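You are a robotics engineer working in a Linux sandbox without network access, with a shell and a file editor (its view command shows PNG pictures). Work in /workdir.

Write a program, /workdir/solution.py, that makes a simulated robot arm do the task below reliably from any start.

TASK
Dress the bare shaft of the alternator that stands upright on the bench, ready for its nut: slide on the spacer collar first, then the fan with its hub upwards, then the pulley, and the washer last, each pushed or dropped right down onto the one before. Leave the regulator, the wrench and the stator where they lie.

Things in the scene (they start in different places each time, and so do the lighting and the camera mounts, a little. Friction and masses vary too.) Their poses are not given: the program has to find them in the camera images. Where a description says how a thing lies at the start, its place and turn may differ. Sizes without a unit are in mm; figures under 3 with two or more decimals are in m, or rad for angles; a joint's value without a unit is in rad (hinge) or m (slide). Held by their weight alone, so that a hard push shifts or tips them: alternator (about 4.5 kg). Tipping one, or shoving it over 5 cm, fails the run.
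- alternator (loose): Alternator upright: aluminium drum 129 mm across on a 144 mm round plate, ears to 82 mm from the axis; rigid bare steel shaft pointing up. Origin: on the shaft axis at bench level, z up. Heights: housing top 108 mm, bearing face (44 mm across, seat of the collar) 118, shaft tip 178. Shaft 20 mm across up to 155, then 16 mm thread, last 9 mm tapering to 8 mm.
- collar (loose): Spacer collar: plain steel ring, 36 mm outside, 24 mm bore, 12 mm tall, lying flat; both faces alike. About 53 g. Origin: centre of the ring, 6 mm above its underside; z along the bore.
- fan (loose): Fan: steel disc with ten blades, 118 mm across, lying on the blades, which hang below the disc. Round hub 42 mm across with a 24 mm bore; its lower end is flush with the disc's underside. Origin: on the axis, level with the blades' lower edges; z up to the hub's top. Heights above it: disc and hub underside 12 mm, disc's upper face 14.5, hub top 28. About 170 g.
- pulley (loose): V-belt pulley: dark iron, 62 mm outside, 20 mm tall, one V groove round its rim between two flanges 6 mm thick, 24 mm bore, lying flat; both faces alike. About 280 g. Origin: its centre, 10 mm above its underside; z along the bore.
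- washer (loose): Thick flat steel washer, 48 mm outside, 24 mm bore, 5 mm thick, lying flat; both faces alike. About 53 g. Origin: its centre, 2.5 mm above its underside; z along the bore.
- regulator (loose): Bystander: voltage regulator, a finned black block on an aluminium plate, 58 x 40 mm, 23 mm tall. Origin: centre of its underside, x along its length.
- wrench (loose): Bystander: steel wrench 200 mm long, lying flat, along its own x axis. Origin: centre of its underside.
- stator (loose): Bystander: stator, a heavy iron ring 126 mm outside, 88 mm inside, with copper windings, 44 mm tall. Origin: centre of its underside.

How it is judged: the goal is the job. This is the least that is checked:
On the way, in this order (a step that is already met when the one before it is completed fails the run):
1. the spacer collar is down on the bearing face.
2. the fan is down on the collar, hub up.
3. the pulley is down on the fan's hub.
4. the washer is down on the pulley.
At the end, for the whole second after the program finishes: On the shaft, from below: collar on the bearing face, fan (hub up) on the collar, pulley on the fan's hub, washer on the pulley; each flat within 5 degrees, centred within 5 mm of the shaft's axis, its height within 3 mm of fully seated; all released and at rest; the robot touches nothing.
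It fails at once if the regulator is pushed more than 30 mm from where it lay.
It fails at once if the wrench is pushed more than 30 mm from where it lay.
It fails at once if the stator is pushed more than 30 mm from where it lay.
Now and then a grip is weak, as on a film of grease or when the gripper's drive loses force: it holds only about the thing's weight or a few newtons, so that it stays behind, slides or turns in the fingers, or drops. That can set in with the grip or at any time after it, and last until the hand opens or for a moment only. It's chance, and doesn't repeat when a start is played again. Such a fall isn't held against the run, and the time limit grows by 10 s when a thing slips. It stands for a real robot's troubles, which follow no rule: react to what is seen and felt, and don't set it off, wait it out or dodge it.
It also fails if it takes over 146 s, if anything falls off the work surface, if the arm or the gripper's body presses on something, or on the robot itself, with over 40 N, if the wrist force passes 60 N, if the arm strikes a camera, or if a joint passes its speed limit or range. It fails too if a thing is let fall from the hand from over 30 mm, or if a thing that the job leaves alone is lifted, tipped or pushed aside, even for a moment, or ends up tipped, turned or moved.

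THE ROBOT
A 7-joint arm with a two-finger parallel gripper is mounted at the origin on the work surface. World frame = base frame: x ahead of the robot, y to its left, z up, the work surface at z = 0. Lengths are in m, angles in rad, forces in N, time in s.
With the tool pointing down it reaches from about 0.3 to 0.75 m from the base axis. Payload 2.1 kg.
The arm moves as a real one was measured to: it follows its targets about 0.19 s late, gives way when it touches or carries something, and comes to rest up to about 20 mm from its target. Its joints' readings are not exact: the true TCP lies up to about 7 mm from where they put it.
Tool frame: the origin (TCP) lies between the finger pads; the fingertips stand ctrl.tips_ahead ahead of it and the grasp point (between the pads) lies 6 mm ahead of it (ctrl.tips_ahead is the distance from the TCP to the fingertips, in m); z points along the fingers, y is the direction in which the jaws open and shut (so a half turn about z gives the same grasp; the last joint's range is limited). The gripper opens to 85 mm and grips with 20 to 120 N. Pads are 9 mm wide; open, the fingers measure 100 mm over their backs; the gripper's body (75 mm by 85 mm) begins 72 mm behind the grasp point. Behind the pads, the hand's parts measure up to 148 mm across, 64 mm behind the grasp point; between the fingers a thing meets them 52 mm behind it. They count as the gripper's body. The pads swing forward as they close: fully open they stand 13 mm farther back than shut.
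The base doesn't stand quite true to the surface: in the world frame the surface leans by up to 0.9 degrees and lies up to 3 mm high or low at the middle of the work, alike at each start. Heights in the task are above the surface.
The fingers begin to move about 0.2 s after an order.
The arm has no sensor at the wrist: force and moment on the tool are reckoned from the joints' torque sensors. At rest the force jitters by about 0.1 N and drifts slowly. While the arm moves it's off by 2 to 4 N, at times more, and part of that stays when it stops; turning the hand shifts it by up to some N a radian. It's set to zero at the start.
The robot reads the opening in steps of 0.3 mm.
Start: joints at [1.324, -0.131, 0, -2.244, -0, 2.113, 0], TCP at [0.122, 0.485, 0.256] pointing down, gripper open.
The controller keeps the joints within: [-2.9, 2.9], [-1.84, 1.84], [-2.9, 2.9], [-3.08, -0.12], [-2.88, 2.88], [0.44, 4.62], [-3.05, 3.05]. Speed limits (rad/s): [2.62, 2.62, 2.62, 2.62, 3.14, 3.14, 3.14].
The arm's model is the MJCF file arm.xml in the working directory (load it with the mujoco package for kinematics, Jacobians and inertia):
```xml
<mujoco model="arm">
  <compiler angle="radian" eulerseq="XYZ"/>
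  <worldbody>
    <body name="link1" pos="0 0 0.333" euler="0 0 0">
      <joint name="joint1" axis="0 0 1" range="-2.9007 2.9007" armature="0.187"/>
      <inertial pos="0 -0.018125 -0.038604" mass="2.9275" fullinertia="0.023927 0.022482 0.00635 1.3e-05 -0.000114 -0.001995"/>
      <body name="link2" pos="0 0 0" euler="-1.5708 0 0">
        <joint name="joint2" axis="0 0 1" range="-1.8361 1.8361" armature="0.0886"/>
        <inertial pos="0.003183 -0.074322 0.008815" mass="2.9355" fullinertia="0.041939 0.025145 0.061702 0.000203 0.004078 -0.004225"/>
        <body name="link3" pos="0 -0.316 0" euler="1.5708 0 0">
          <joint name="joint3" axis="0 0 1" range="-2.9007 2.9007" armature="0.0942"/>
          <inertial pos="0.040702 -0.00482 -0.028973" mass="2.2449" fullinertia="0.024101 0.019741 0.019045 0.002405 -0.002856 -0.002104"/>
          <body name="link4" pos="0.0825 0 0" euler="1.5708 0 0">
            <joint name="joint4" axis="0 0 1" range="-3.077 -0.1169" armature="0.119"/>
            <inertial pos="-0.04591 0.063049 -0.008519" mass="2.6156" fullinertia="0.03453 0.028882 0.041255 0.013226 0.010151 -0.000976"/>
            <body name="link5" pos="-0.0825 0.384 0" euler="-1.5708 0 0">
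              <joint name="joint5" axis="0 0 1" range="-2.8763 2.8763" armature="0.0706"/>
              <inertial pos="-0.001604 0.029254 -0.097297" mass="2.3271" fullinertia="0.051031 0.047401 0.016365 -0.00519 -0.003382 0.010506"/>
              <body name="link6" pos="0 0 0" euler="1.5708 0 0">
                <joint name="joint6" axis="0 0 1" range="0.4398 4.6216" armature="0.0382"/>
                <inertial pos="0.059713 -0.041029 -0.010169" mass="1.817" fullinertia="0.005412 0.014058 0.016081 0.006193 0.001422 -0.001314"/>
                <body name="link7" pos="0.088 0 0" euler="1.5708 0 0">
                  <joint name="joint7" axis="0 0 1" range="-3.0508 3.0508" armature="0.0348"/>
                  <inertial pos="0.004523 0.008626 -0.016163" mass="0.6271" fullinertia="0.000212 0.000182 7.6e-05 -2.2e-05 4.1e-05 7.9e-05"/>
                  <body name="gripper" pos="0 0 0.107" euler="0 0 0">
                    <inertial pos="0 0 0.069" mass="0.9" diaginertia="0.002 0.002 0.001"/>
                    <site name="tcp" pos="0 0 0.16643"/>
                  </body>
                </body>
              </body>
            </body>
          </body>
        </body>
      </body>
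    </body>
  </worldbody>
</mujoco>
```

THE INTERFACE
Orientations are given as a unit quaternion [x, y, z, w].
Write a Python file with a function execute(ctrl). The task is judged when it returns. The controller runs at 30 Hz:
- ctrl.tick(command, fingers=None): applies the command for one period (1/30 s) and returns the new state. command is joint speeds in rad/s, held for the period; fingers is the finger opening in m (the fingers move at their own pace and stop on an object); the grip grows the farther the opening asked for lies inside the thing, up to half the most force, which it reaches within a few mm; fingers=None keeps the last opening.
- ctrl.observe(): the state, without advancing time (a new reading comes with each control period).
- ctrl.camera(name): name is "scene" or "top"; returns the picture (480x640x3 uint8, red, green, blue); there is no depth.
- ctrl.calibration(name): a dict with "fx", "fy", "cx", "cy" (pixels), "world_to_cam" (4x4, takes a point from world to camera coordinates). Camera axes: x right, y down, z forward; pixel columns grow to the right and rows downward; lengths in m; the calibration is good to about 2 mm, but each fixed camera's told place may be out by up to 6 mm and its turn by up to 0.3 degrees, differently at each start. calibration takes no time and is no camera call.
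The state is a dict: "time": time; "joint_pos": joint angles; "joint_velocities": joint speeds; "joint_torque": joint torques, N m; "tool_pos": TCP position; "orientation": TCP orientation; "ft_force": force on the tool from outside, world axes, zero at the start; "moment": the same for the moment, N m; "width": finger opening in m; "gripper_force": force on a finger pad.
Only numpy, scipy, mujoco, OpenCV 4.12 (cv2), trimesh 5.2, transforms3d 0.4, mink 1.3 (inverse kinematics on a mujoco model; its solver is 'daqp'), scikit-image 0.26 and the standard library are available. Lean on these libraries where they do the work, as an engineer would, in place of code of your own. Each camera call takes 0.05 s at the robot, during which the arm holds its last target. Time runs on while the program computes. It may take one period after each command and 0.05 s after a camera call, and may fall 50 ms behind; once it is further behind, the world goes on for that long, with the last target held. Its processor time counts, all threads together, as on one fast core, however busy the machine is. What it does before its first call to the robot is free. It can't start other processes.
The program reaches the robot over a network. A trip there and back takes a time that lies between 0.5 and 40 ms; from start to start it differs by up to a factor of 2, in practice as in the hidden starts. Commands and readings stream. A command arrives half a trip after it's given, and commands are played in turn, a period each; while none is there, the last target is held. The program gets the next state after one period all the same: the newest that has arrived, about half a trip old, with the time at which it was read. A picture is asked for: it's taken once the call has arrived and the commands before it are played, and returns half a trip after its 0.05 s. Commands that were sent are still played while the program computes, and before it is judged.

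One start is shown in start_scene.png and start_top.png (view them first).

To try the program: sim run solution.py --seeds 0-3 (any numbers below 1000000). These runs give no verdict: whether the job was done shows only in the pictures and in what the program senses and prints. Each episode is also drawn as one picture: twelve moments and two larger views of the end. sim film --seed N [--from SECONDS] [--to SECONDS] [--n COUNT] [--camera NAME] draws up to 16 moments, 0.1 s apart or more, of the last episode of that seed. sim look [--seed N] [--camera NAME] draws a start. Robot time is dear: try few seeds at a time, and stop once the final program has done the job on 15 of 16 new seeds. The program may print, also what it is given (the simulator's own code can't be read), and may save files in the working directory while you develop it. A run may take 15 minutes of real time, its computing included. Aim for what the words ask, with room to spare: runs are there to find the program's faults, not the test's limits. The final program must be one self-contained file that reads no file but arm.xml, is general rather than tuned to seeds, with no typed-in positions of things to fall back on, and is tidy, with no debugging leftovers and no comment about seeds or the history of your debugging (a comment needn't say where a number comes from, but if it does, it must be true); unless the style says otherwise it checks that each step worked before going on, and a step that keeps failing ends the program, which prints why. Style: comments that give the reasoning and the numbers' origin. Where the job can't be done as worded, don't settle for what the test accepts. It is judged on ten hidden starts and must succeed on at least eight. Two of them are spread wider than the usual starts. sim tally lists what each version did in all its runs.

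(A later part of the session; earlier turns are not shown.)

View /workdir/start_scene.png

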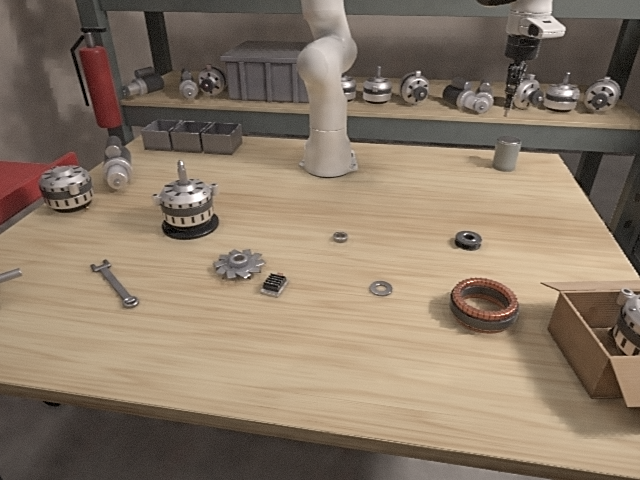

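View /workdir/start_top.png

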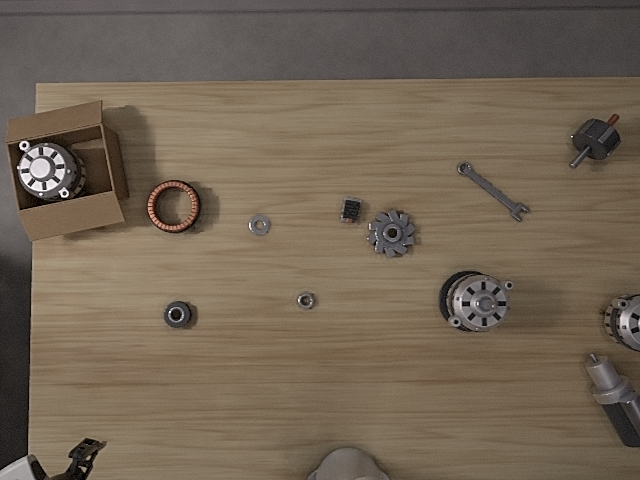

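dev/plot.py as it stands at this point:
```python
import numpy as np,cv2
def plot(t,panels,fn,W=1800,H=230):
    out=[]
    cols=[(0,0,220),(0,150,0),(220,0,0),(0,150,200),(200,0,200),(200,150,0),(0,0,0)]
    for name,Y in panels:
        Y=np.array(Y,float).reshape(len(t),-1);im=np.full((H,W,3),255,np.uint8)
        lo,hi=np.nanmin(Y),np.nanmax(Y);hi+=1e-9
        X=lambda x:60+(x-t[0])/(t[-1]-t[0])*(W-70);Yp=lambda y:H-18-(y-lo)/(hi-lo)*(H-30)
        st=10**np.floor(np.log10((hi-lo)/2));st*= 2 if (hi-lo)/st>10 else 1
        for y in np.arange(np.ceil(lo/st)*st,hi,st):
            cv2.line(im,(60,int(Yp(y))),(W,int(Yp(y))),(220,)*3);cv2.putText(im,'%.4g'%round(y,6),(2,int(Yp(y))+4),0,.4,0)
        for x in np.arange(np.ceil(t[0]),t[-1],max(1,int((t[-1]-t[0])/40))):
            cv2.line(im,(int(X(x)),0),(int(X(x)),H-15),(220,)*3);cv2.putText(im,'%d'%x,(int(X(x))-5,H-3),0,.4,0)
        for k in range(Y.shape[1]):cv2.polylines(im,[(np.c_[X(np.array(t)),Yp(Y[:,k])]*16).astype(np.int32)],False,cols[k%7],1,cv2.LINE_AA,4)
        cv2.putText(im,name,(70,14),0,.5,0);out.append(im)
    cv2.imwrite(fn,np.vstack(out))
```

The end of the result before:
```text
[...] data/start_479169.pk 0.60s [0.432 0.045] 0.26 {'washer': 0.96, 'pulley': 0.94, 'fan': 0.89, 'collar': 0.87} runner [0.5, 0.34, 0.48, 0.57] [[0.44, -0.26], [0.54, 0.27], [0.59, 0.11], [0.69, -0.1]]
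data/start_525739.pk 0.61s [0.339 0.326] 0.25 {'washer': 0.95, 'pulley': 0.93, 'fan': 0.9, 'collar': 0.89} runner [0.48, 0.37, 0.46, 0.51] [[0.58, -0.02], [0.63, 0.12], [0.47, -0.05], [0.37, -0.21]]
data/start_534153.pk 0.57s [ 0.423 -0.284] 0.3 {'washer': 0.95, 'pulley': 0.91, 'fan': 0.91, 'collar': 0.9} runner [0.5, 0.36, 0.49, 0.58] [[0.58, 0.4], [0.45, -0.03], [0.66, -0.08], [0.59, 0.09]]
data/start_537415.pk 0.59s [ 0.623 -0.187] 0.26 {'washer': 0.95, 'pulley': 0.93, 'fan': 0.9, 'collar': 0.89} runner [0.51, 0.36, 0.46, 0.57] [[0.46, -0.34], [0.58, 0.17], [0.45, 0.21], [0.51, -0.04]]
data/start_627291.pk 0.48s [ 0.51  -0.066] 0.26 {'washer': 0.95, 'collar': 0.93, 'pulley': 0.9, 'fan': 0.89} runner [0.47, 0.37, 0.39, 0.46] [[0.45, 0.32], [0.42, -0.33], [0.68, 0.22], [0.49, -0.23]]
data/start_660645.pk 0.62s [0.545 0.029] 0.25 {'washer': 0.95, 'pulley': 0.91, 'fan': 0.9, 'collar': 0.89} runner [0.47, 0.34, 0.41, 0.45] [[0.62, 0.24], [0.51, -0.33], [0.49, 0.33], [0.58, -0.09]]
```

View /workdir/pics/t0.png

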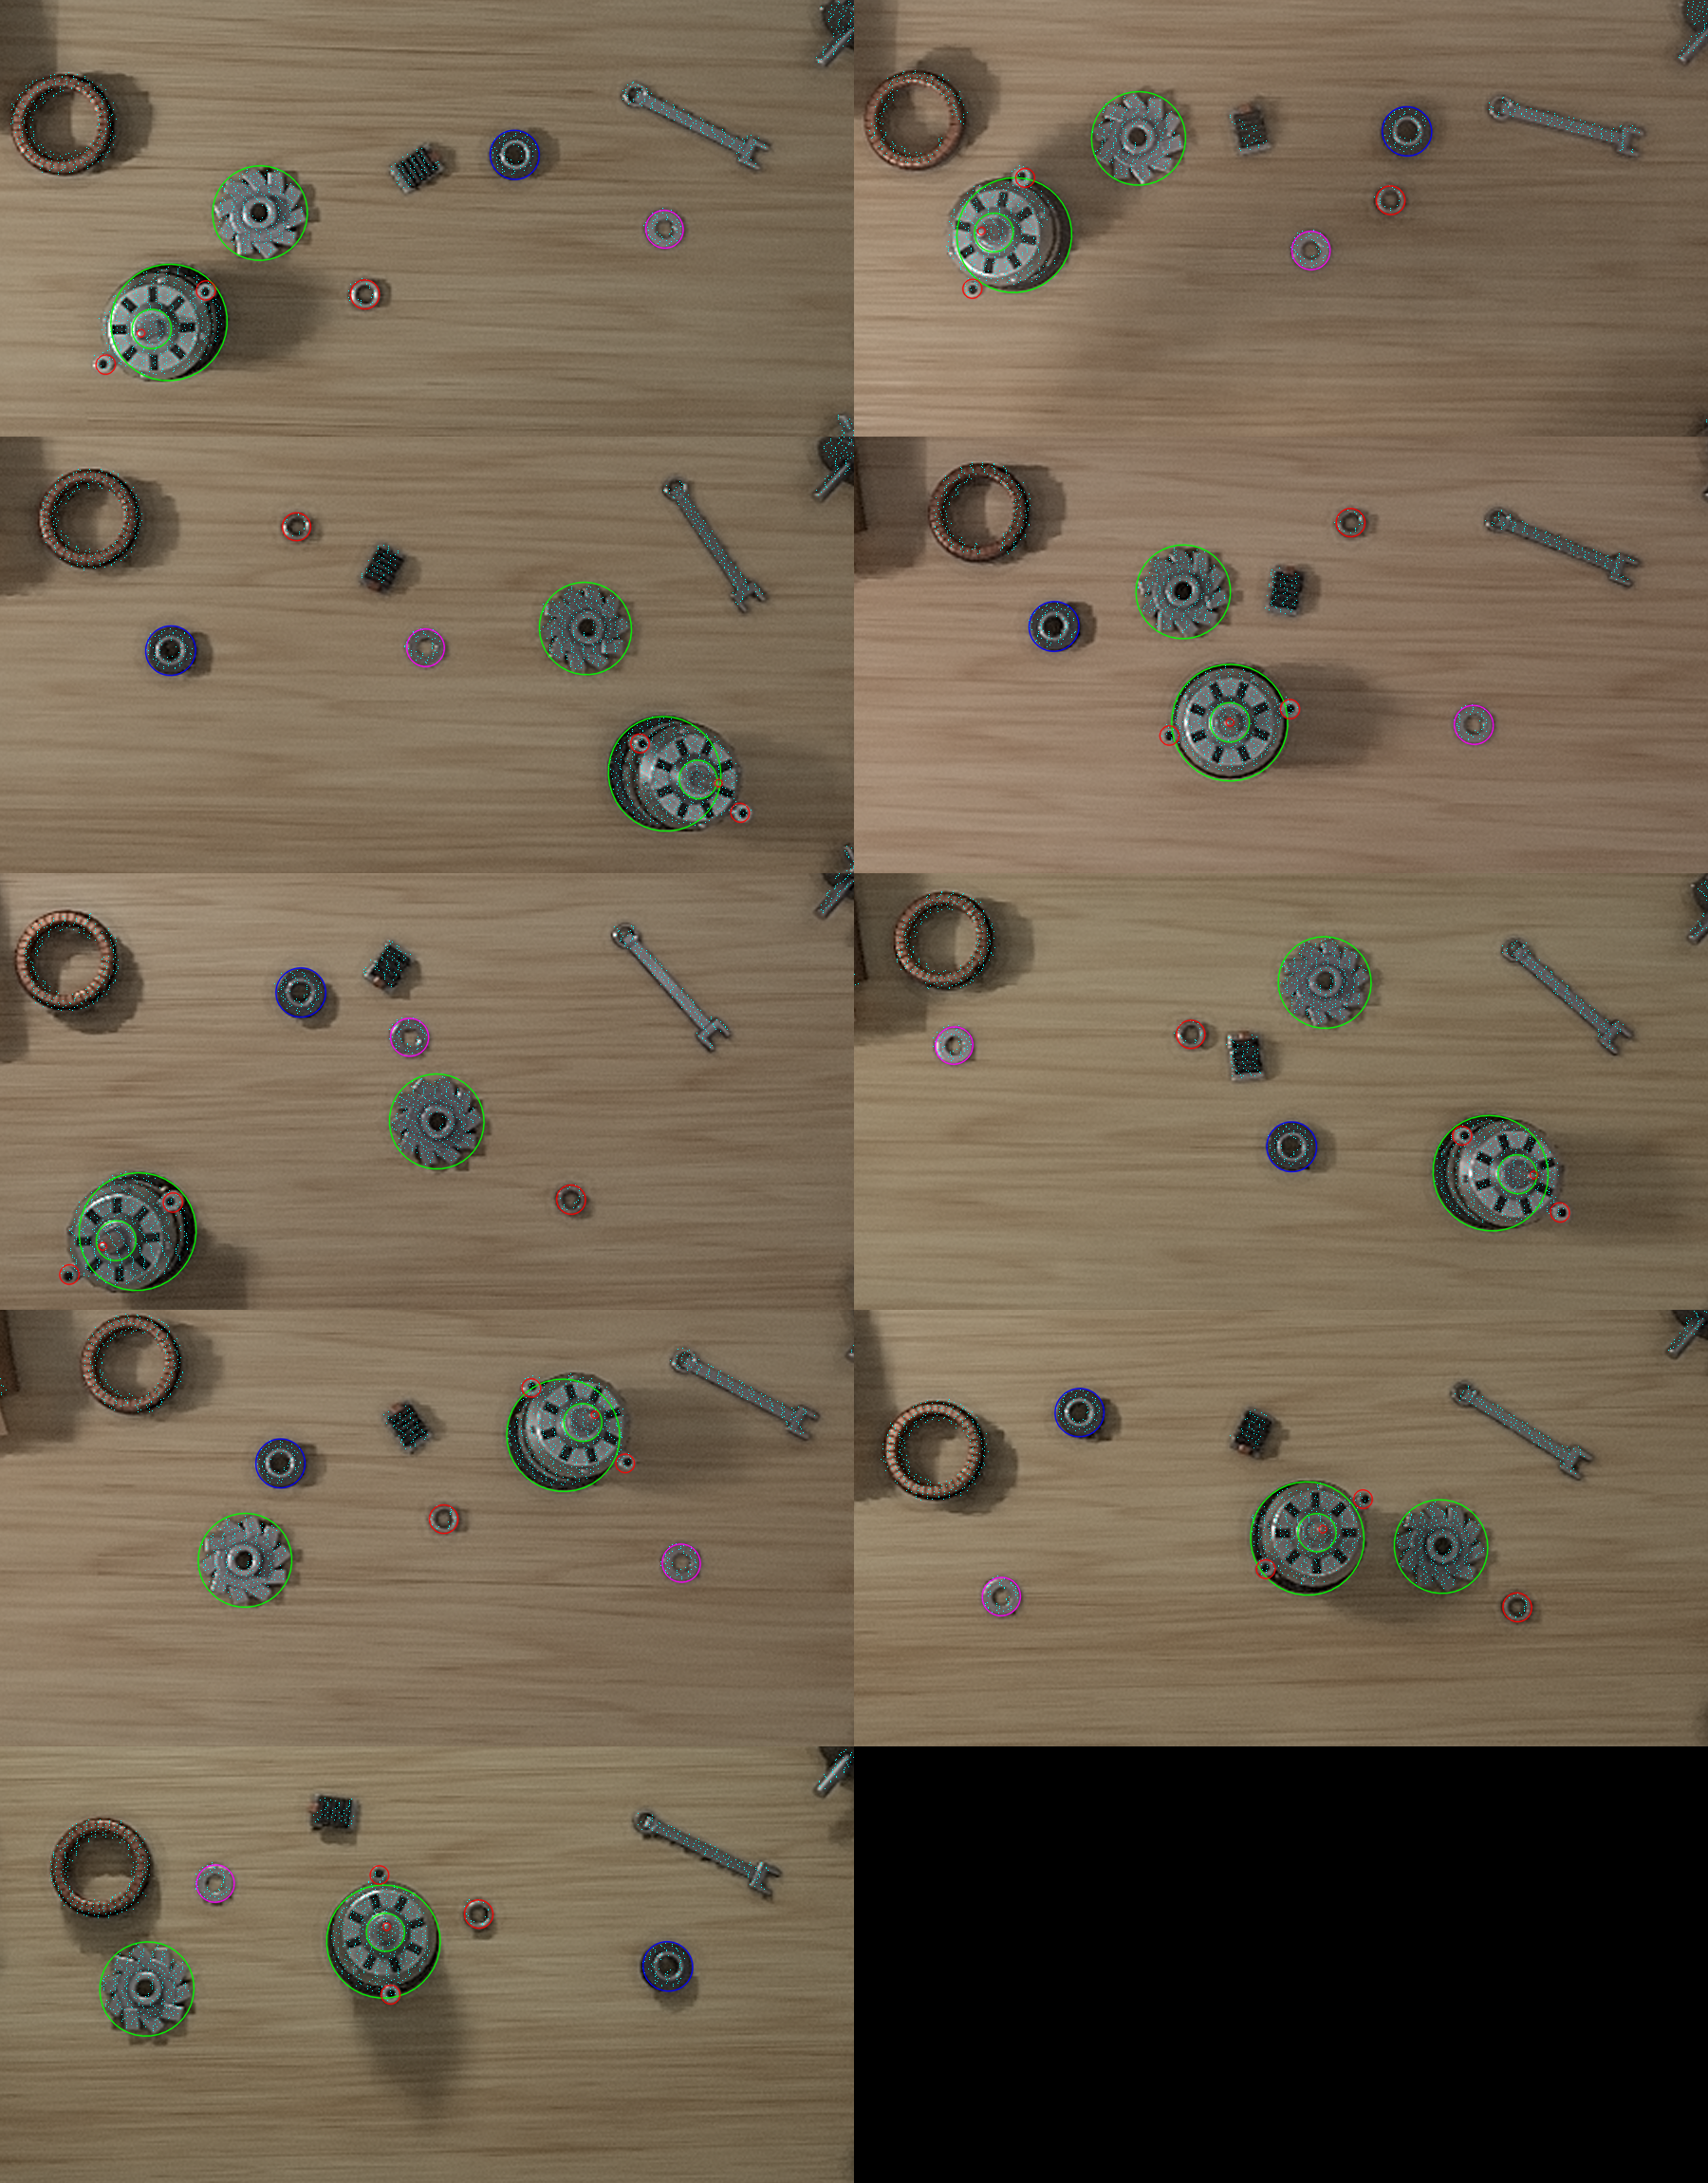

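```bash
cd /workdir; cat > src/c_arm.py <<'E'
# ---------------------------------------------------------------- moving

# The arm is a soft spring and damper about its joint targets, with dry friction in
# the joints. These numbers were fitted to recordings of it moving freely.
JOINT_SPRING = np.diag([40, 30, 50, 25, 35, 25, 10])            # N m/rad
JOINT_DAMPER = np.diag([5.2, 6.3, 6.5, 5.4, 3.4, 2.2, 1.1])     # N m s/rad
FLANGE_SPRING = np.diag([380] * 3 + [17] * 3)                   # N/m, N m/rad
FLANGE_DAMPER = np.diag([34] * 3 + [2.3] * 3)                   # N s/m, N m s/rad
FRICTION = np.array([0.75, 0.93, 0.76, 0.70, 0.90, 0.77, 0.35])  # N m
SAG = np.array([0, -1.37, 0, 0.86, 0, 0.10, 0])                 # N m, weight left uncarried
START_JOINTS = np.array([1.324, -0.131, 0, -2.244, 0, 2.113, 0])
SPEED_LIMIT = np.array([2.62] * 4 + [3.14] * 3)
FULLY_OPEN = 0.085


def swing(width):
    """How far the fingertips stand back from where they are when shut. The pads ride
    on an arc, here one of 57.5 mm, which gives the stated 13 mm when fully open."""
    return 0.0572 - np.sqrt(0.0575 ** 2 - (width / 2 - 0.0055) ** 2)


def ease(u):
    """Minimum-jerk progress; its peak speed is 1.875 and peak acceleration 5.77."""
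    u = np.clip(u, 0, 1)
    return u ** 3 * (10 - 15 * u + 6 * u * u)


def duration(distance, turn=0.0):
    """Time for an eased move within 0.55 m/s, 1.3 m/s^2 and 2.1 rad/s of wrist turn."""
    return max(1.875 * distance / 0.55, np.sqrt(5.77 * distance / 1.3),
               1.875 * abs(turn) / 2.1, 0.2)


class Arm:
    """Keeps the hand pointing down and makes it follow a goal to within about 1 mm.

    Places are those of the point between the shut fingertips, as the joint readings
    put it. `jaw` is the bearing of the line along which the jaws open.
    """

    def __init__(self, ctrl):
        self.ctrl = ctrl
        self.model = mujoco.MjModel.from_xml_path("arm.xml")
        self.data = mujoco.MjData(self.model)
        self.target = START_JOINTS.copy()
        self.plan = deque([START_JOINTS.copy()] * 6, maxlen=6)     # newest last
        self.integral = np.zeros(7)
        self.goal, rotation, _ = self._kinematics(START_JOINTS)
        self.jaw = azimuth(rotation[:, 0]) + np.pi / 2
        self.opening = FULLY_OPEN
        self.payload = 0.0
        self.forces = deque(maxlen=6)
        self._read(ctrl.observe())

    def _read(self, state):
        self.state = state
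        fingers = Rotation.from_quat(state["orientation"]).apply(UP)
        self.pos = state["tool_pos"] + self.ctrl.tips_ahead * fingers
        self.width = state["width"]
        self.force = np.array(state["ft_force"])
        self.forces.append(self.force)

    def _jacobian(self, point):
        jacobian = np.zeros((6, 7))
        mujoco.mj_jac(self.model, self.data, jacobian[:3], jacobian[3:], point,
                      self.model.body("gripper").id)
        return jacobian

    def _kinematics(self, joints):
        self.data.qpos[:] = joints
        mujoco.mj_kinematics(self.model, self.data)
        mujoco.mj_comPos(self.model, self.data)
        rotation = self.data.site("tcp").xmat.reshape(3, 3).copy()
        tips = self.data.site("tcp").xpos + self.ctrl.tips_ahead * rotation[:, 2]
        return tips, rotation, self._jacobian(tips)

    def _solve(self):
        """Joints for the goal. Joint 3 stays at zero, so a place always gets the same
        posture, and with it the same error of the readings."""
        c, s = heading(self.jaw)
        wanted = np.array([[s, c, 0], [-c, s, 0], [0, 0, -1]])
        joints, free = self.plan[-1].copy(), [0, 1, 3, 4, 5, 6]
        for _ in range(3):
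            tips, rotation, jacobian = self._kinematics(joints)
            error = np.r_[self.goal - tips, Rotation.from_matrix(wanted @ rotation.T).as_rotvec()]
            joints[free] += np.linalg.solve(jacobian[:, free], error)
        return joints

    def step(self):
        """One control period: offset the joint targets so that the arm's own spring
        supplies the torque needed to follow the plan."""
        self.plan.append(self._solve())
        plan = self.plan
        speed = (plan[-1] - plan[-2]) / DT
        acceleration = np.clip((plan[-1] - 2 * plan[-2] + plan[-3]) / DT ** 2, -3, 3)
        # The recordings show a command taking hold about 3.5 periods before it is read back.
        error = (plan[-4] + plan[-5]) / 2 - self.state["joint_pos"]
        speed_error = (plan[-4] - plan[-5]) / DT - self.state["joint_velocities"]

        jacobian = self._jacobian(self.data.body("gripper").xpos)
        spring = JOINT_SPRING + jacobian.T @ FLANGE_SPRING @ jacobian
        damper = JOINT_DAMPER + jacobian.T @ FLANGE_DAMPER @ jacobian
        inertial = np.zeros(7)
        mujoco.mj_crb(self.model, self.data)
        mujoco.mj_mulM(self.model, self.data, inertial, acceleration)

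        # Gains tuned on a simulation of the fitted arm. Friction is offset by a little
        # less than all of it, so the arm doesn't hunt, and the integral is bounded, so
        # it still gives way in contact.
        self.integral = np.clip(self.integral + 2.2 * DT * spring @ np.clip(error, -0.003, 0.003),
                                -1.2 * FRICTION, 1.2 * FRICTION)
        torque = (damper @ (speed + 0.15 * speed_error) + inertial + 0.7 * spring @ error
                  + 0.85 * FRICTION * np.tanh((0.27 * speed + error) / 0.0005)
                  + self.integral + SAG + self.payload * jacobian[2])
        target = np.clip(plan[-1] + np.linalg.solve(spring, torque),
                         *(self.model.jnt_range + [0.02, -0.02]).T)
        command = np.clip((target - self.target) / DT, -0.85 * SPEED_LIMIT, 0.85 * SPEED_LIMIT)
        self.target += command * DT
        self._read(self.ctrl.tick(command, self.opening))

    def wait(self, seconds, until=lambda: False):
        for _ in range(round(seconds / DT)):
            if until():
                return True
            self.step()
        return until()

    def settle(self, tolerance=0.0008):
        self.wait(4 * DT)
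        self.wait(1.0, lambda: np.linalg.norm(self.pos - self.goal) < tolerance)

    def rest_at(self, place):
        """Make a place that the hand has already reached its goal, with no move to it."""
        self.goal = np.array(place)
        self.plan.extend([self._solve()] * self.plan.maxlen)

    def force_zero(self):
        """The force reading's present offset, which changes with every move."""
        return np.mean(self.forces, axis=0)

    def move(self, place, jaw=None):
        start, start_jaw = self.goal, self.jaw
        shift, turn = place - start, 0.0 if jaw is None else jaw - start_jaw
        steps = int(np.ceil(duration(np.linalg.norm(shift), turn) / DT))
        for u in ease(np.arange(1, steps + 1) / steps):
            self.goal, self.jaw = start + u * shift, start_jaw + u * turn
            self.step()

    def move_z(self, z):
        self.move(np.r_[self.goal[:2], z])

    def travel(self, place, jaw, cruise, headroom, abort=lambda: False):
        """Go to height `cruise`, swing round the base, and go on to the place's height.

        The three moves overlap as far as `headroom(xy)`, the lowest safe height,
        allows. If `abort()` comes true, the arm brakes and False is returned.
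        """
        start, start_jaw = self.goal, self.jaw
        ends = np.array([[np.hypot(*p[:2]), azimuth(p)] for p in (start, place)])
        reach, sweep = ends[1] - ends[0]
        first, last = duration(abs(cruise - start[2])), duration(abs(place[2] - cruise))
        across = duration(np.hypot(reach, sweep * ends[:, 0].max()), jaw - start_jaw - sweep)

        def path(t, begin_across, begin_last):
            u = ease((t - begin_across) / across)
            xy = ((ends[0, 0] + u * reach) * heading(ends[0, 1] + u * sweep)).T
            z = (start[2] + (cruise - start[2]) * ease(t / first)
                 + (place[2] - cruise) * ease((t - begin_last) / last))
            return xy, z, u

        def total(timing):
            return max(first, timing[0] + across, timing[1] + last)

        def safe(timing):
            xy, z, u = path(np.arange(0, total(timing), DT), *timing)
            # Straight above either end the hand is free, if it is not turning there.
            moved = max(np.linalg.norm(place[:2] - start[:2]), 0.07 * abs(jaw - start_jaw))
            return np.all((z >= headroom(xy)) | (np.minimum(u, 1 - u) * moved < 0.002))

        timings = [(a, b) for a in np.arange(0, first + last + 0.1, 0.1)
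                   for b in np.arange(0, a + across + 0.1, 0.1)]
        timing = next(filter(safe, sorted(timings, key=lambda t: (total(t), -t[1]))), None)
        if timing is None:
            raise GiveUp("there is no safe way to move the hand")
        clock, rate = 0.0, 1.0
        while clock < total(timing) and rate > 0:
            if rate < 1 or abort():
                rate -= DT / 0.4
            clock += max(rate, 0) * DT
            xy, z, u = path(clock, *timing)
            self.goal, self.jaw = np.r_[xy, z], start_jaw + u * (jaw - start_jaw)
            self.step()
        return rate == 1

    def lower(self, lowest, slow_below=np.inf, push=4.5, yielding=False):
        """Go down until something pushes back; False if nothing does above `lowest`.

        4.5 N is clear of the force reading's error in slow moves (up to 2 N, measured).
        When `yielding`, the hand also moves aside from a sideways force.
        """
        zero, speed = self.force_zero(), 0.0
        while self.pos[2] > lowest and self.goal[2] > lowest - 0.010:
            cruise = 0.020 if self.goal[2] < slow_below else 0.045
            speed += np.clip(cruise - speed, -0.2 * DT, 0.2 * DT)
            self.goal = self.goal - speed * DT * UP
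            if yielding:
                self.give_way(self.force - zero, 2.5)
            self.step()
            # A hand that falls well behind its goal is blocked, whatever the force says.
            if self.force[2] - zero[2] > push or self.pos[2] - self.goal[2] > 0.009:
                self.rest_at(np.r_[self.goal[:2], self.pos[2]])
                return True
        return False

    def give_way(self, force, ignored):
        """Shift the goal along the level part of a force, at 4 mm/s per N above `ignored`."""
        size = np.hypot(*force[:2])
        if size > ignored:
            self.goal = self.goal + np.r_[force[:2], 0] / size * min(size - ignored, 8) * 0.004 * DT

    def nearest_jaw(self, jaw, xy, then=0.0):
        """Of the equivalent jaw bearings at xy, the one that takes the least wrist turn
        and leaves joint 7 within 2.6 rad, also after a further turn of `then`."""
        now = self.jaw - azimuth(self.goal) - np.pi / 2
        turns = jaw - azimuth(xy) - np.pi / 2 + np.pi * np.arange(-4, 5)
        turns = turns[np.maximum(np.abs(turns), np.abs(turns + then)) < 2.6]
        return turns[np.argmin(np.abs(turns - now))] + azimuth(xy) + np.pi / 2


E
cat > src/d_job.py <<'E'
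# ---------------------------------------------------------------- the job

TIP_GAP = 0.0008        # fingertips over the ledge in a grip: most of the washer's 5 mm is held
SQUEEZE = 0.008         # asking for this much less than a part's width gives the full 60 N
PRESS_OPENING = 0.026   # passes the 20 mm shaft, yet lands on the collar's 36 mm face
JAWS = np.radians(np.arange(0, 180, 7.5))
QUARTER = len(JAWS) // 2


def hand_boxes(opening):
    """The hand as boxes: half length along the jaws, half width, underside above the tips.
    Pads and body are as described; the carriers and links are measured from pictures."""
    half = opening / 2
    return np.array([[half + 0.008, 0.005, 0.0], [half + 0.015, 0.008, 0.017],
                     [half + 0.032, 0.018, 0.048], [0.066, 0.020, 0.085], [0.043, 0.038, 0.085]])


def circle(centre, radius, height):
    xy = centre + radius * heading(np.arange(0, 2 * np.pi, 0.004 / radius)).T
    return np.c_[xy, np.full(len(xy), height)]


def hand_room(obstacles, xy, tips, opening):
    """For each bearing in JAWS, the gap between the hand at xy and the nearest obstacle."""
    near = obstacles[np.linalg.norm(obstacles[:, :2] - xy, axis=1) < 0.11]
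    along = np.abs((near[:, :2] - xy) @ heading(JAWS))
    beside = np.abs((near[:, :2] - xy) @ heading(JAWS + np.pi / 2))
    room = np.full(len(JAWS), 0.03)
    for length, width, underside in hand_boxes(opening):
        gap = np.sqrt(np.maximum(along - length, 0) ** 2 + np.maximum(beside - width, 0) ** 2
                      + np.maximum(tips + underside - near[:, 2:], 0) ** 2)
        room = np.minimum(room, gap.min(axis=0, initial=np.inf))
    return room


def quarter_room(room, sense):
    """The least room met on a quarter turn from each bearing, in the sense +1 or -1."""
    return np.min([np.roll(room, -sense * k) for k in range(QUARTER + 1)], axis=0)


class Job:
    def __init__(self, ctrl):
        self.ctrl = ctrl
        self.arm = Arm(ctrl)
        self.park = self.arm.goal.copy()    # out of the top camera's view of the work
        self.todo = list(PARTS)
        view = TopView(ctrl)
        self.seen_shaft = view.find_alternator()
        self.seen_ears = view.find_ears(self.seen_shaft)
        # Until they are felt, the shaft is where it is seen and the bench is at zero.
        self.shaft, self.bench = self.seen_shaft.copy(), 0.0
        self.survey(view)
        for part in PARTS:
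            if part not in self.seen:
                raise GiveUp(f"the {part.name} is not to be seen")

    def say(self, text):
        print(f"{self.arm.state['time']:6.1f} s  {text}")

    # What lies where

    def survey(self, view):
        """Note where the parts still to be fitted lie, and what else is in the way."""
        self.seen = view.find_parts(self.todo, IN_REACH & ~within(self.seen_shaft, PLATE_RADIUS))
        # The tall alternator is seen displaced outwards, so its image is cut out of the
        # clutter and its true outline put in.
        camera = np.linalg.inv(view.calibration["world_to_cam"])[:3, 3]
        outline = [(self.seen_shaft, PLATE_RADIUS, 0.012), (self.seen_shaft, DRUM_RADIUS, HOUSING_TOP)]
        outline += [(ear, EAR_REACH - 0.071, 0.100) for ear in self.seen_ears]
        clutter = view.clutter()
        for centre, radius, height in outline:
            image = camera[:2] + (centre - camera[:2]) * (camera[2] - 0.012) / (camera[2] - height)
            clutter = clutter[np.linalg.norm(clutter[:, :2] - image, axis=1) > radius + 0.009]
        self.clutter = np.vstack([clutter] + [circle(*shape) for shape in outline])

    def look_again(self):
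        """Park the arm on the nearer side of the bench and survey it anew."""
        park = self.park * [1, 1 if self.arm.goal[1] > 0 else -1, 1]
        self.travel(park, azimuth(park) + np.pi / 2)
        self.arm.settle(0.003)
        self.survey(TopView(self.ctrl))

    def take_from_survey(self, part):
        """The part's place and the obstacles around it, both in the arm's coordinates."""
        if part not in self.seen:
            raise StepFailed(f"the {part.name} is not to be seen")
        seen, offset = self.seen.pop(part), self.shaft - self.seen_shaft
        own = np.linalg.norm(self.clutter[:, :2] - seen, axis=1) < part.radius + 0.007
        self.clutter = self.clutter[~own | (self.clutter[:, 2] > 0.05)]
        return seen + offset, self.clutter + np.r_[offset, 0]

    # Getting about

    def travel(self, place, jaw, hang=0.0, abort=lambda: False):
        """Move the hand, with a part reaching `hang` below it, clear of everything."""
        arm = self.arm
        low = self.bench + hang + 0.070                 # over the 44 mm stator
        high = self.bench + hang + SHAFT_TIP + 0.010

        def headroom(xy):
            # Within 165 mm of the shaft, the hand (74 mm) could meet an ear (82 mm).
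            return np.where(np.linalg.norm(xy - self.shaft, axis=-1) < 0.165, high, low) - 0.003

        # The way is kept low where it can be, so that a part that slips has not far to fall.
        u = np.linspace(0, 1, 40)
        radii = np.interp(u, [0, 1], [np.hypot(*arm.goal[:2]), np.hypot(*place[:2])])
        way = (radii * heading(np.interp(u, [0, 1], [azimuth(arm.goal), azimuth(place)]))).T
        cruise = low if place[2] >= high else headroom(way).max() + 0.008
        return arm.travel(place, jaw, max(cruise, min(arm.goal[2], high + 0.005)), headroom, abort)

    def touch_down(self, expected, doubt, what):
        """Lower the fingertips onto a face and return the height at which they meet it."""
        arm = self.arm
        if not arm.lower(expected - doubt - swing(arm.width), expected + doubt - swing(arm.width)):
            raise StepFailed(f"the fingertips did not meet {what}")
        arm.wait(2 * DT)
        return arm.pos[2] + swing(arm.width)

    # The shaft

    def pinch_shaft(self):
        """Close slowly on the shaft, giving way to it. True if it ends up between the pads."""
        arm = self.arm
        zero, axis = arm.force_zero(), heading(arm.jaw)
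        for _ in range(round(3.0 / DT)):
            arm.opening = max(arm.opening - 0.035 * DT, 0.004)
            arm.give_way(np.outer(axis, axis) @ (arm.force - zero)[:2], 0.7)
            arm.step()
            if arm.width - arm.opening > 0.013 or arm.width < 0.006:
                break
        arm.opening = arm.width - 0.002
        for _ in range(round(0.3 / DT)):
            arm.give_way(np.outer(axis, axis) @ (arm.force - zero)[:2], 0.7)
            arm.step()
        self.say(f"pinch {arm.width*1e3:.1f} {(arm.pos[:2]-self.seen_shaft)*1e3} F {arm.force-zero}")
        return arm.width > 0.008

    def feel_shaft(self):
        """Find the shaft's axis and the bench's height in the arm's own coordinates."""
        arm = self.arm
        # The hand straddles the shaft with 22 mm to spare on each side, more than the
        # errors of camera and arm together, and with its tips well above the housing.
        arm.opening = 0.064
        jaws = azimuth(self.shaft) + np.pi / 2 + np.array([-np.pi / 4, np.pi / 4])
        self.travel(np.r_[self.shaft, SHAFT_TIP + 0.020], jaws[0])
        arm.move_z(BEARING_FACE + 0.014)
        square = 0      # closings in a row with the shaft's full width between the pads
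        for attempt in range(7):
            arm.settle()
            axis = heading(arm.jaw)
            if self.pinch_shaft():
                self.shaft = self.shaft + axis * (axis @ (arm.pos[:2] - self.shaft))
                square = square + 1 if arm.width > SHAFT_DIAMETER - 0.0012 else 0
                if square == 2:
                    break
            else:
                square = 0
            arm.opening = 0.036 if square else 0.064
            arm.wait(0.8, lambda: arm.width > arm.opening - 0.008)
            arm.move(np.r_[self.shaft, arm.goal[2]], jaws[(attempt + 1) % 2])
        else:
            raise GiveUp("the fingers did not find the shaft")
        self.shaft_jaw = arm.jaw
        arm.opening = PRESS_OPENING
        arm.wait(0.6, lambda: arm.width > PRESS_OPENING - 0.002)
        arm.move(np.r_[self.shaft, arm.goal[2]])
        self.bench = self.touch_down(BEARING_FACE, 0.014, "the bearing face") - BEARING_FACE
        self.say("shaft felt %.1f, %.1f mm from where it was seen; bench at %.1f mm"
                 % (*(self.shaft - self.seen_shaft) * 1e3, self.bench * 1e3))

    # Picking up

    def close_on(self, part, ledge, squeeze):
        """Close at 60 mm/s, raising the hand so that the swinging tips skim the ledge."""
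        arm = self.arm
        # The fingers answer 0.2 s late and the arm 0.1 s, so the arm's cue is 3 periods old.
        cues = deque([arm.opening] * 4, maxlen=4)
        while cues[0] > part.grip - squeeze:
            arm.opening = max(arm.opening - 0.060 * DT, part.grip - squeeze)
            cues.append(arm.opening)
            z = ledge + TIP_GAP - swing(max(cues[0], part.grip))
            arm.goal = arm.goal + UP * np.clip(z - arm.goal[2], -0.001, 0.001)
            arm.step()
        arm.wait(0.25)
        self.say(f"close {part.name} w {arm.width*1e3:.1f} gf {arm.state['gripper_force']:.1f} err {(arm.pos-arm.goal)*1e3}")
        if not -squeeze + 0.001 < arm.width - part.grip < 0.003:
            raise StepFailed(f"the jaws closed to {arm.width * 1e3:.0f} mm, not on the {part.name}")

    def let_go(self, opening):
        self.arm.opening, self.arm.payload = opening, 0.0
        self.arm.wait(0.8, lambda: self.arm.width > opening - 0.006)

    def holding(self, part):
        return self.arm.width > part.grip - 0.004

    def pick(self, part):
        """Take the part off the bench, centred between the pads."""
        arm = self.arm
        xy, obstacles = self.take_from_survey(part)
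        wide = min(part.grip + 0.026, FULLY_OPEN)
        room = hand_room(obstacles, xy, part.ledge, wide)

        # Best is a bearing with room for the quarter turn too: 12 mm is ample, and beyond
        # that the least wrist turn decides.
        options = []
        for sense in (1, -1):
            for jaw, gap in zip(JAWS, quarter_room(room, sense)):
                jaw = arm.nearest_jaw(jaw, xy, sense * np.pi / 2)
                turn = abs(jaw - azimuth(xy) - arm.jaw + azimuth(arm.goal))
                bend = abs(jaw + sense * np.pi / 2 - azimuth(xy) - np.pi / 2)
                options.append((min(gap, 0.012) - 0.0003 * (turn + bend), gap, jaw, sense))
        _, gap, jaw, sense = max(options)
        cramped = gap < 0.006
        if cramped:
            jaw = arm.nearest_jaw(JAWS[np.argmax(room)], xy)
        self.say(f"pick {part.name} {xy} gap {gap*1e3:.1f} best {room.max()*1e3:.1f}")

        arm.opening = wide
        self.travel(np.r_[xy, self.bench + part.height + 0.016 - swing(wide)], jaw)
        arm.settle(0.002)
        # The bench's lean and the readings' error can put its height off by about 10 mm.
        ledge = self.touch_down(self.bench + part.ledge, 0.014, "the bench")
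        self.say(f"ledge {(ledge-part.ledge)*1e3:.1f}")
        self.close_on(part, ledge, SQUEEZE)
        if cramped:
            ledge, sense = self.set_down_in_the_open(part, obstacles, ledge)
        centre = arm.pos[:2].copy()
        self.let_go(wide - 0.004)
        arm.move(np.r_[centre, ledge + 0.002 - swing(wide - 0.004)], arm.jaw + sense * np.pi / 2)
        arm.settle()
        self.close_on(part, ledge, SQUEEZE)

    def set_down_in_the_open(self, part, obstacles, ledge):
        """Carry the held part to the nearest spot with room for the quarter turn.
        Returns the ledge's height there and the sense in which to turn."""
        arm = self.arm
        sense = -1 if arm.jaw - azimuth(arm.goal) > np.pi / 2 else 1
        bearing = round(arm.jaw / JAWS[1]) % len(JAWS)
        tree = cKDTree(obstacles[:, :2])
        spots = (arm.goal[:2] + distance * heading(angle)
                 for distance in np.arange(0.02, 0.25, 0.02) for angle in np.radians(range(0, 360, 30)))
        for xy in spots:
            if (0.35 < np.hypot(*xy) < 0.72 and tree.query(xy)[0] > part.radius + 0.015
                    and np.linalg.norm(xy - self.shaft) > 0.17
                    and quarter_room(hand_room(obstacles, xy, part.ledge, FULLY_OPEN), sense)[bearing] > 0.010):
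                break
        else:
            raise GiveUp(f"there is no room to turn the hand about the {part.name}")
        self.say(f"moving the {part.name} to a clear spot")
        if not self.travel(np.r_[xy, arm.goal[2] + 0.008], arm.jaw, self.hang(part),
                           lambda: not self.holding(part)):
            raise StepFailed(f"the {part.name} slipped out of the hand")
        arm.settle(0.002)
        return self.touch_down(ledge + TIP_GAP, 0.008, "the bench") - TIP_GAP, sense

    @staticmethod
    def hang(part):
        """How far the held part's underside is below the hand's place."""
        return part.ledge + TIP_GAP - swing(part.grip)

    # Fitting

    def thread_on(self, part):
        """Carry the held part over the shaft and lower it until it stops on its seat."""
        arm = self.arm
        hang = self.hang(part)
        seated = self.bench + part.seat + hang
        wrist = np.clip(arm.jaw - azimuth(arm.goal), np.pi / 4, 3 * np.pi / 4)
        if not self.travel(np.r_[self.shaft, self.bench + SHAFT_TIP + 0.012 + hang],
                           wrist + azimuth(self.shaft), hang, lambda: not self.holding(part)):
            raise StepFailed(f"the {part.name} slipped out of the hand")
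        arm.settle()
        for _ in range(4):
            arm.lower(seated - 0.004, seated + 0.008, yielding=True)
            self.say(f"stop {(arm.pos[2]-seated)*1e3:.1f} off {(arm.pos[:2]-self.shaft)*1e3} w {arm.width*1e3:.1f} F {arm.force}")
            if arm.pos[2] < seated + 0.003 or not self.holding(part) or not self.wriggle():
                break

    def wriggle(self):
        """Free a part that has caught on the shaft's tip or shoulder: lean on it and
        spiral outwards until it drops. False if it doesn't."""
        arm = self.arm
        start = arm.goal.copy()
        for t in np.arange(DT, 4.0, DT):
            arm.goal = start + np.r_[min(0.001 + 0.002 * t, 0.008) * heading(2 * np.pi * t), -0.003]
            arm.step()
            if arm.pos[2] < start[2] - 0.0018:
                arm.rest_at(arm.pos)
                arm.wait(0.3)
                return True
        arm.move(start)
        return False

    def press_home(self, part):
        """Release the part, press on its top face, and return how far too high that is."""
        arm = self.arm
        top = self.bench + part.seat + part.height
        clear = max(arm.pos[2] - self.hang(part) + part.height, top) + 0.006
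        self.let_go(part.grip + 0.014)
        arm.move(np.r_[self.shaft, clear])
        arm.opening = PRESS_OPENING
        arm.wait(0.9, lambda: arm.width < PRESS_OPENING + 0.001)
        if not arm.lower(top - 0.004, push=7.0):
            return -np.inf
        arm.wait(2 * DT)
        return arm.pos[2] + swing(arm.width) - top

    def fit(self, part):
        for attempt in range(4):
            try:
                if attempt:
                    self.let_go(min(self.arm.width + 0.016, FULLY_OPEN))
                    self.look_again()
                self.pick(part)
                self.thread_on(part)
                proud = self.press_home(part)
                if abs(proud) > 0.002:
                    raise StepFailed(f"the {part.name}'s top is {proud * 1e3:.1f} mm from where it belongs")
            except StepFailed as trouble:
                self.say(trouble)
            else:
                self.say(f"{part.name} seated, its top {proud * 1e3:+.1f} mm from the drawing")
                self.todo.remove(part)
                return
        raise GiveUp(f"the {part.name} could not be fitted in four tries")

    def run(self):
        self.feel_shaft()
        for part in PARTS:
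            self.fit(part)
        self.arm.move_z(self.bench + SHAFT_TIP + 0.05)
        self.arm.wait(0.3)
        self.say("all four parts are on the shaft")


def execute(ctrl):
    try:
        Job(ctrl).run()
    except (GiveUp, StepFailed) as reason:
        print(f"Stopped: {reason}.")
E
cat > dev/wrap.py <<'E'


# ---- development logging
import pickle, os, traceback
np.set_printoptions(precision=2,suppress=True)
_exec=execute
def execute(ctrl):
    log=[];ims=[];step=Arm.step
    def st(s):
        step(s);log.append(dict(s.state,goal=s.goal.copy(),pos=s.pos.copy(),jaw=s.jaw,op=s.opening,qt=s.target.copy()))
    Arm.step=st
    class P:
        tips_ahead=ctrl.tips_ahead;tick=staticmethod(ctrl.tick);observe=staticmethod(ctrl.observe);calibration=staticmethod(ctrl.calibration)
        def camera(s,n):
            im=ctrl.camera(n);ims.append((n,im));return im
    try:_exec(P())
    except Exception:print(traceback.format_exc())
    finally:
        Arm.step=step
        cal={c:ctrl.calibration(c) for c in('top','scene')};k=int(abs(cal['top']['world_to_cam'][0][3])*1e7)
        end={c:ctrl.camera(c) for c in cal}
        pickle.dump((log,ims,cal,end),open(f'/workdir/data/run_{k}.pk','wb'));print('log',k)
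        pickle.dump({'top':([i[1] for i in ims[:3]],cal['top'])},open(f'/workdir/data/start_{k}.pk','wb'))
E
cat > dev/build.sh <<'E'
cd /workdir; cat src/a_head.py src/b_vision.py src/c_arm.py src/d_job.py > solution.py; cat solution.py $1 dev/wrap.py > dev/run.py
E
cat > dev/show.py <<'E'
import sys,pickle;sys.path.insert(0,'dev')
from plot import *
L=pickle.load(open(f'data/run_{sys.argv[1]}.pk','rb'))[0]
if len(sys.argv)>2:L=[l for l in L if float(sys.argv[2])<l['time']<float(sys.argv[3])]
g=lambda k:np.array([l[k] for l in L]);G=g('goal');Gd=.5*(np.roll(G,3,0)+np.roll(G,4,0))
plot(g('time'),[('pos-goal mm',np.clip(1e3*(g('pos')-Gd),-5,5)),('F',g('ft_force')),('z',np.c_[g('pos')[:,2],G[:,2]]*1e3),('w, op, gf',np.c_[g('width')*1e3,g('op')*1e3,g('gripper_force')]),('qd',g('joint_velocities'))],'pics/p.png')
E
sh dev/build.sh; sim run dev/run.py --seeds 2
```

```text
seed 2: ran (1.7 s, 0.08 s of it while the program computed)
  peaks (forces smoothed over 0.04 s; joint_speed as a share of its limit): {'wrist_N': 0.06, 'joint_speed': 0.0}
  printed:
    Traceback (most recent call last):
      File "/workdir/dev/run.py", line 791, in execute
        try:_exec(P())
            ~~~~~^^^^^
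      File "/workdir/dev/run.py", line 773, in execute
        Job(ctrl).run()
        ~~~~~~~~~~~~~^^
      File "/workdir/dev/run.py", line 763, in run
        self.feel_shaft()
        ~~~~~~~~~~~~~~~^^
      File "/workdir/dev/run.py", line 580, in feel_shaft
        self.travel(np.r_[self.shaft, SHAFT_TIP + 0.020], jaws[0])
        ~~~~~~~~~~~^^^^^^^^^^^^^^^^^^^^^^^^^^^^^^^^^^^^^^^^^^^^^^^
      File "/workdir/dev/run.py", line 544, in travel
        return arm.travel(place, jaw, max(cruise, min(arm.goal[2], high + 0.005)), headroom, abort)
               ~~~~~~~~~~^^^^^^^^^^^^^^^^^^^^^^^^^^^^^^^^^^^^^^^^^^^^^^^^^^^^^^^^^^^^^^^^^^^^^^^^^^
      File "/workdir/dev/run.py", line 398, in travel
        self.step()
        ~~~~~~~~~^^
      File "/workdir/dev/run.py", line 785, in st
        step(s);log.append(dict(s.state,goal=s.goal.copy(),pos=s.pos.copy(),jaw=s.jaw,op=s.opening,qt=s.target.copy()))
        ~~~~^^^
      File "/workdir/dev/run.py", line 298, in step
        self.plan.append(self._solve())
                         ~~~~~~~~~~~^^
      File "/workdir/dev/run.py", line 291, in _solve
        error = np.r_[self.goal - tips, Rotation.from_matrix(wanted @ rotation.T).as_rotvec()]
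                                        ~~~~~~~~~~~~~~~~~~~~^^^^^^^^^^^^^^^^^^^^^
      File "scipy/spatial/transform/_rotation.pyx", line 1143, in scipy.spatial.transform._rotation.Rotation.from_matrix
    ValueError: Non-positive determinant (left-handed or null coordinate frame) in rotation matrix 0: [[-0.88  0.47  0.  ]
     [ 0.47  0.88 -0.  ]
     [ 0.   -0.    1.  ]].
    
    log 334394
1 run
```

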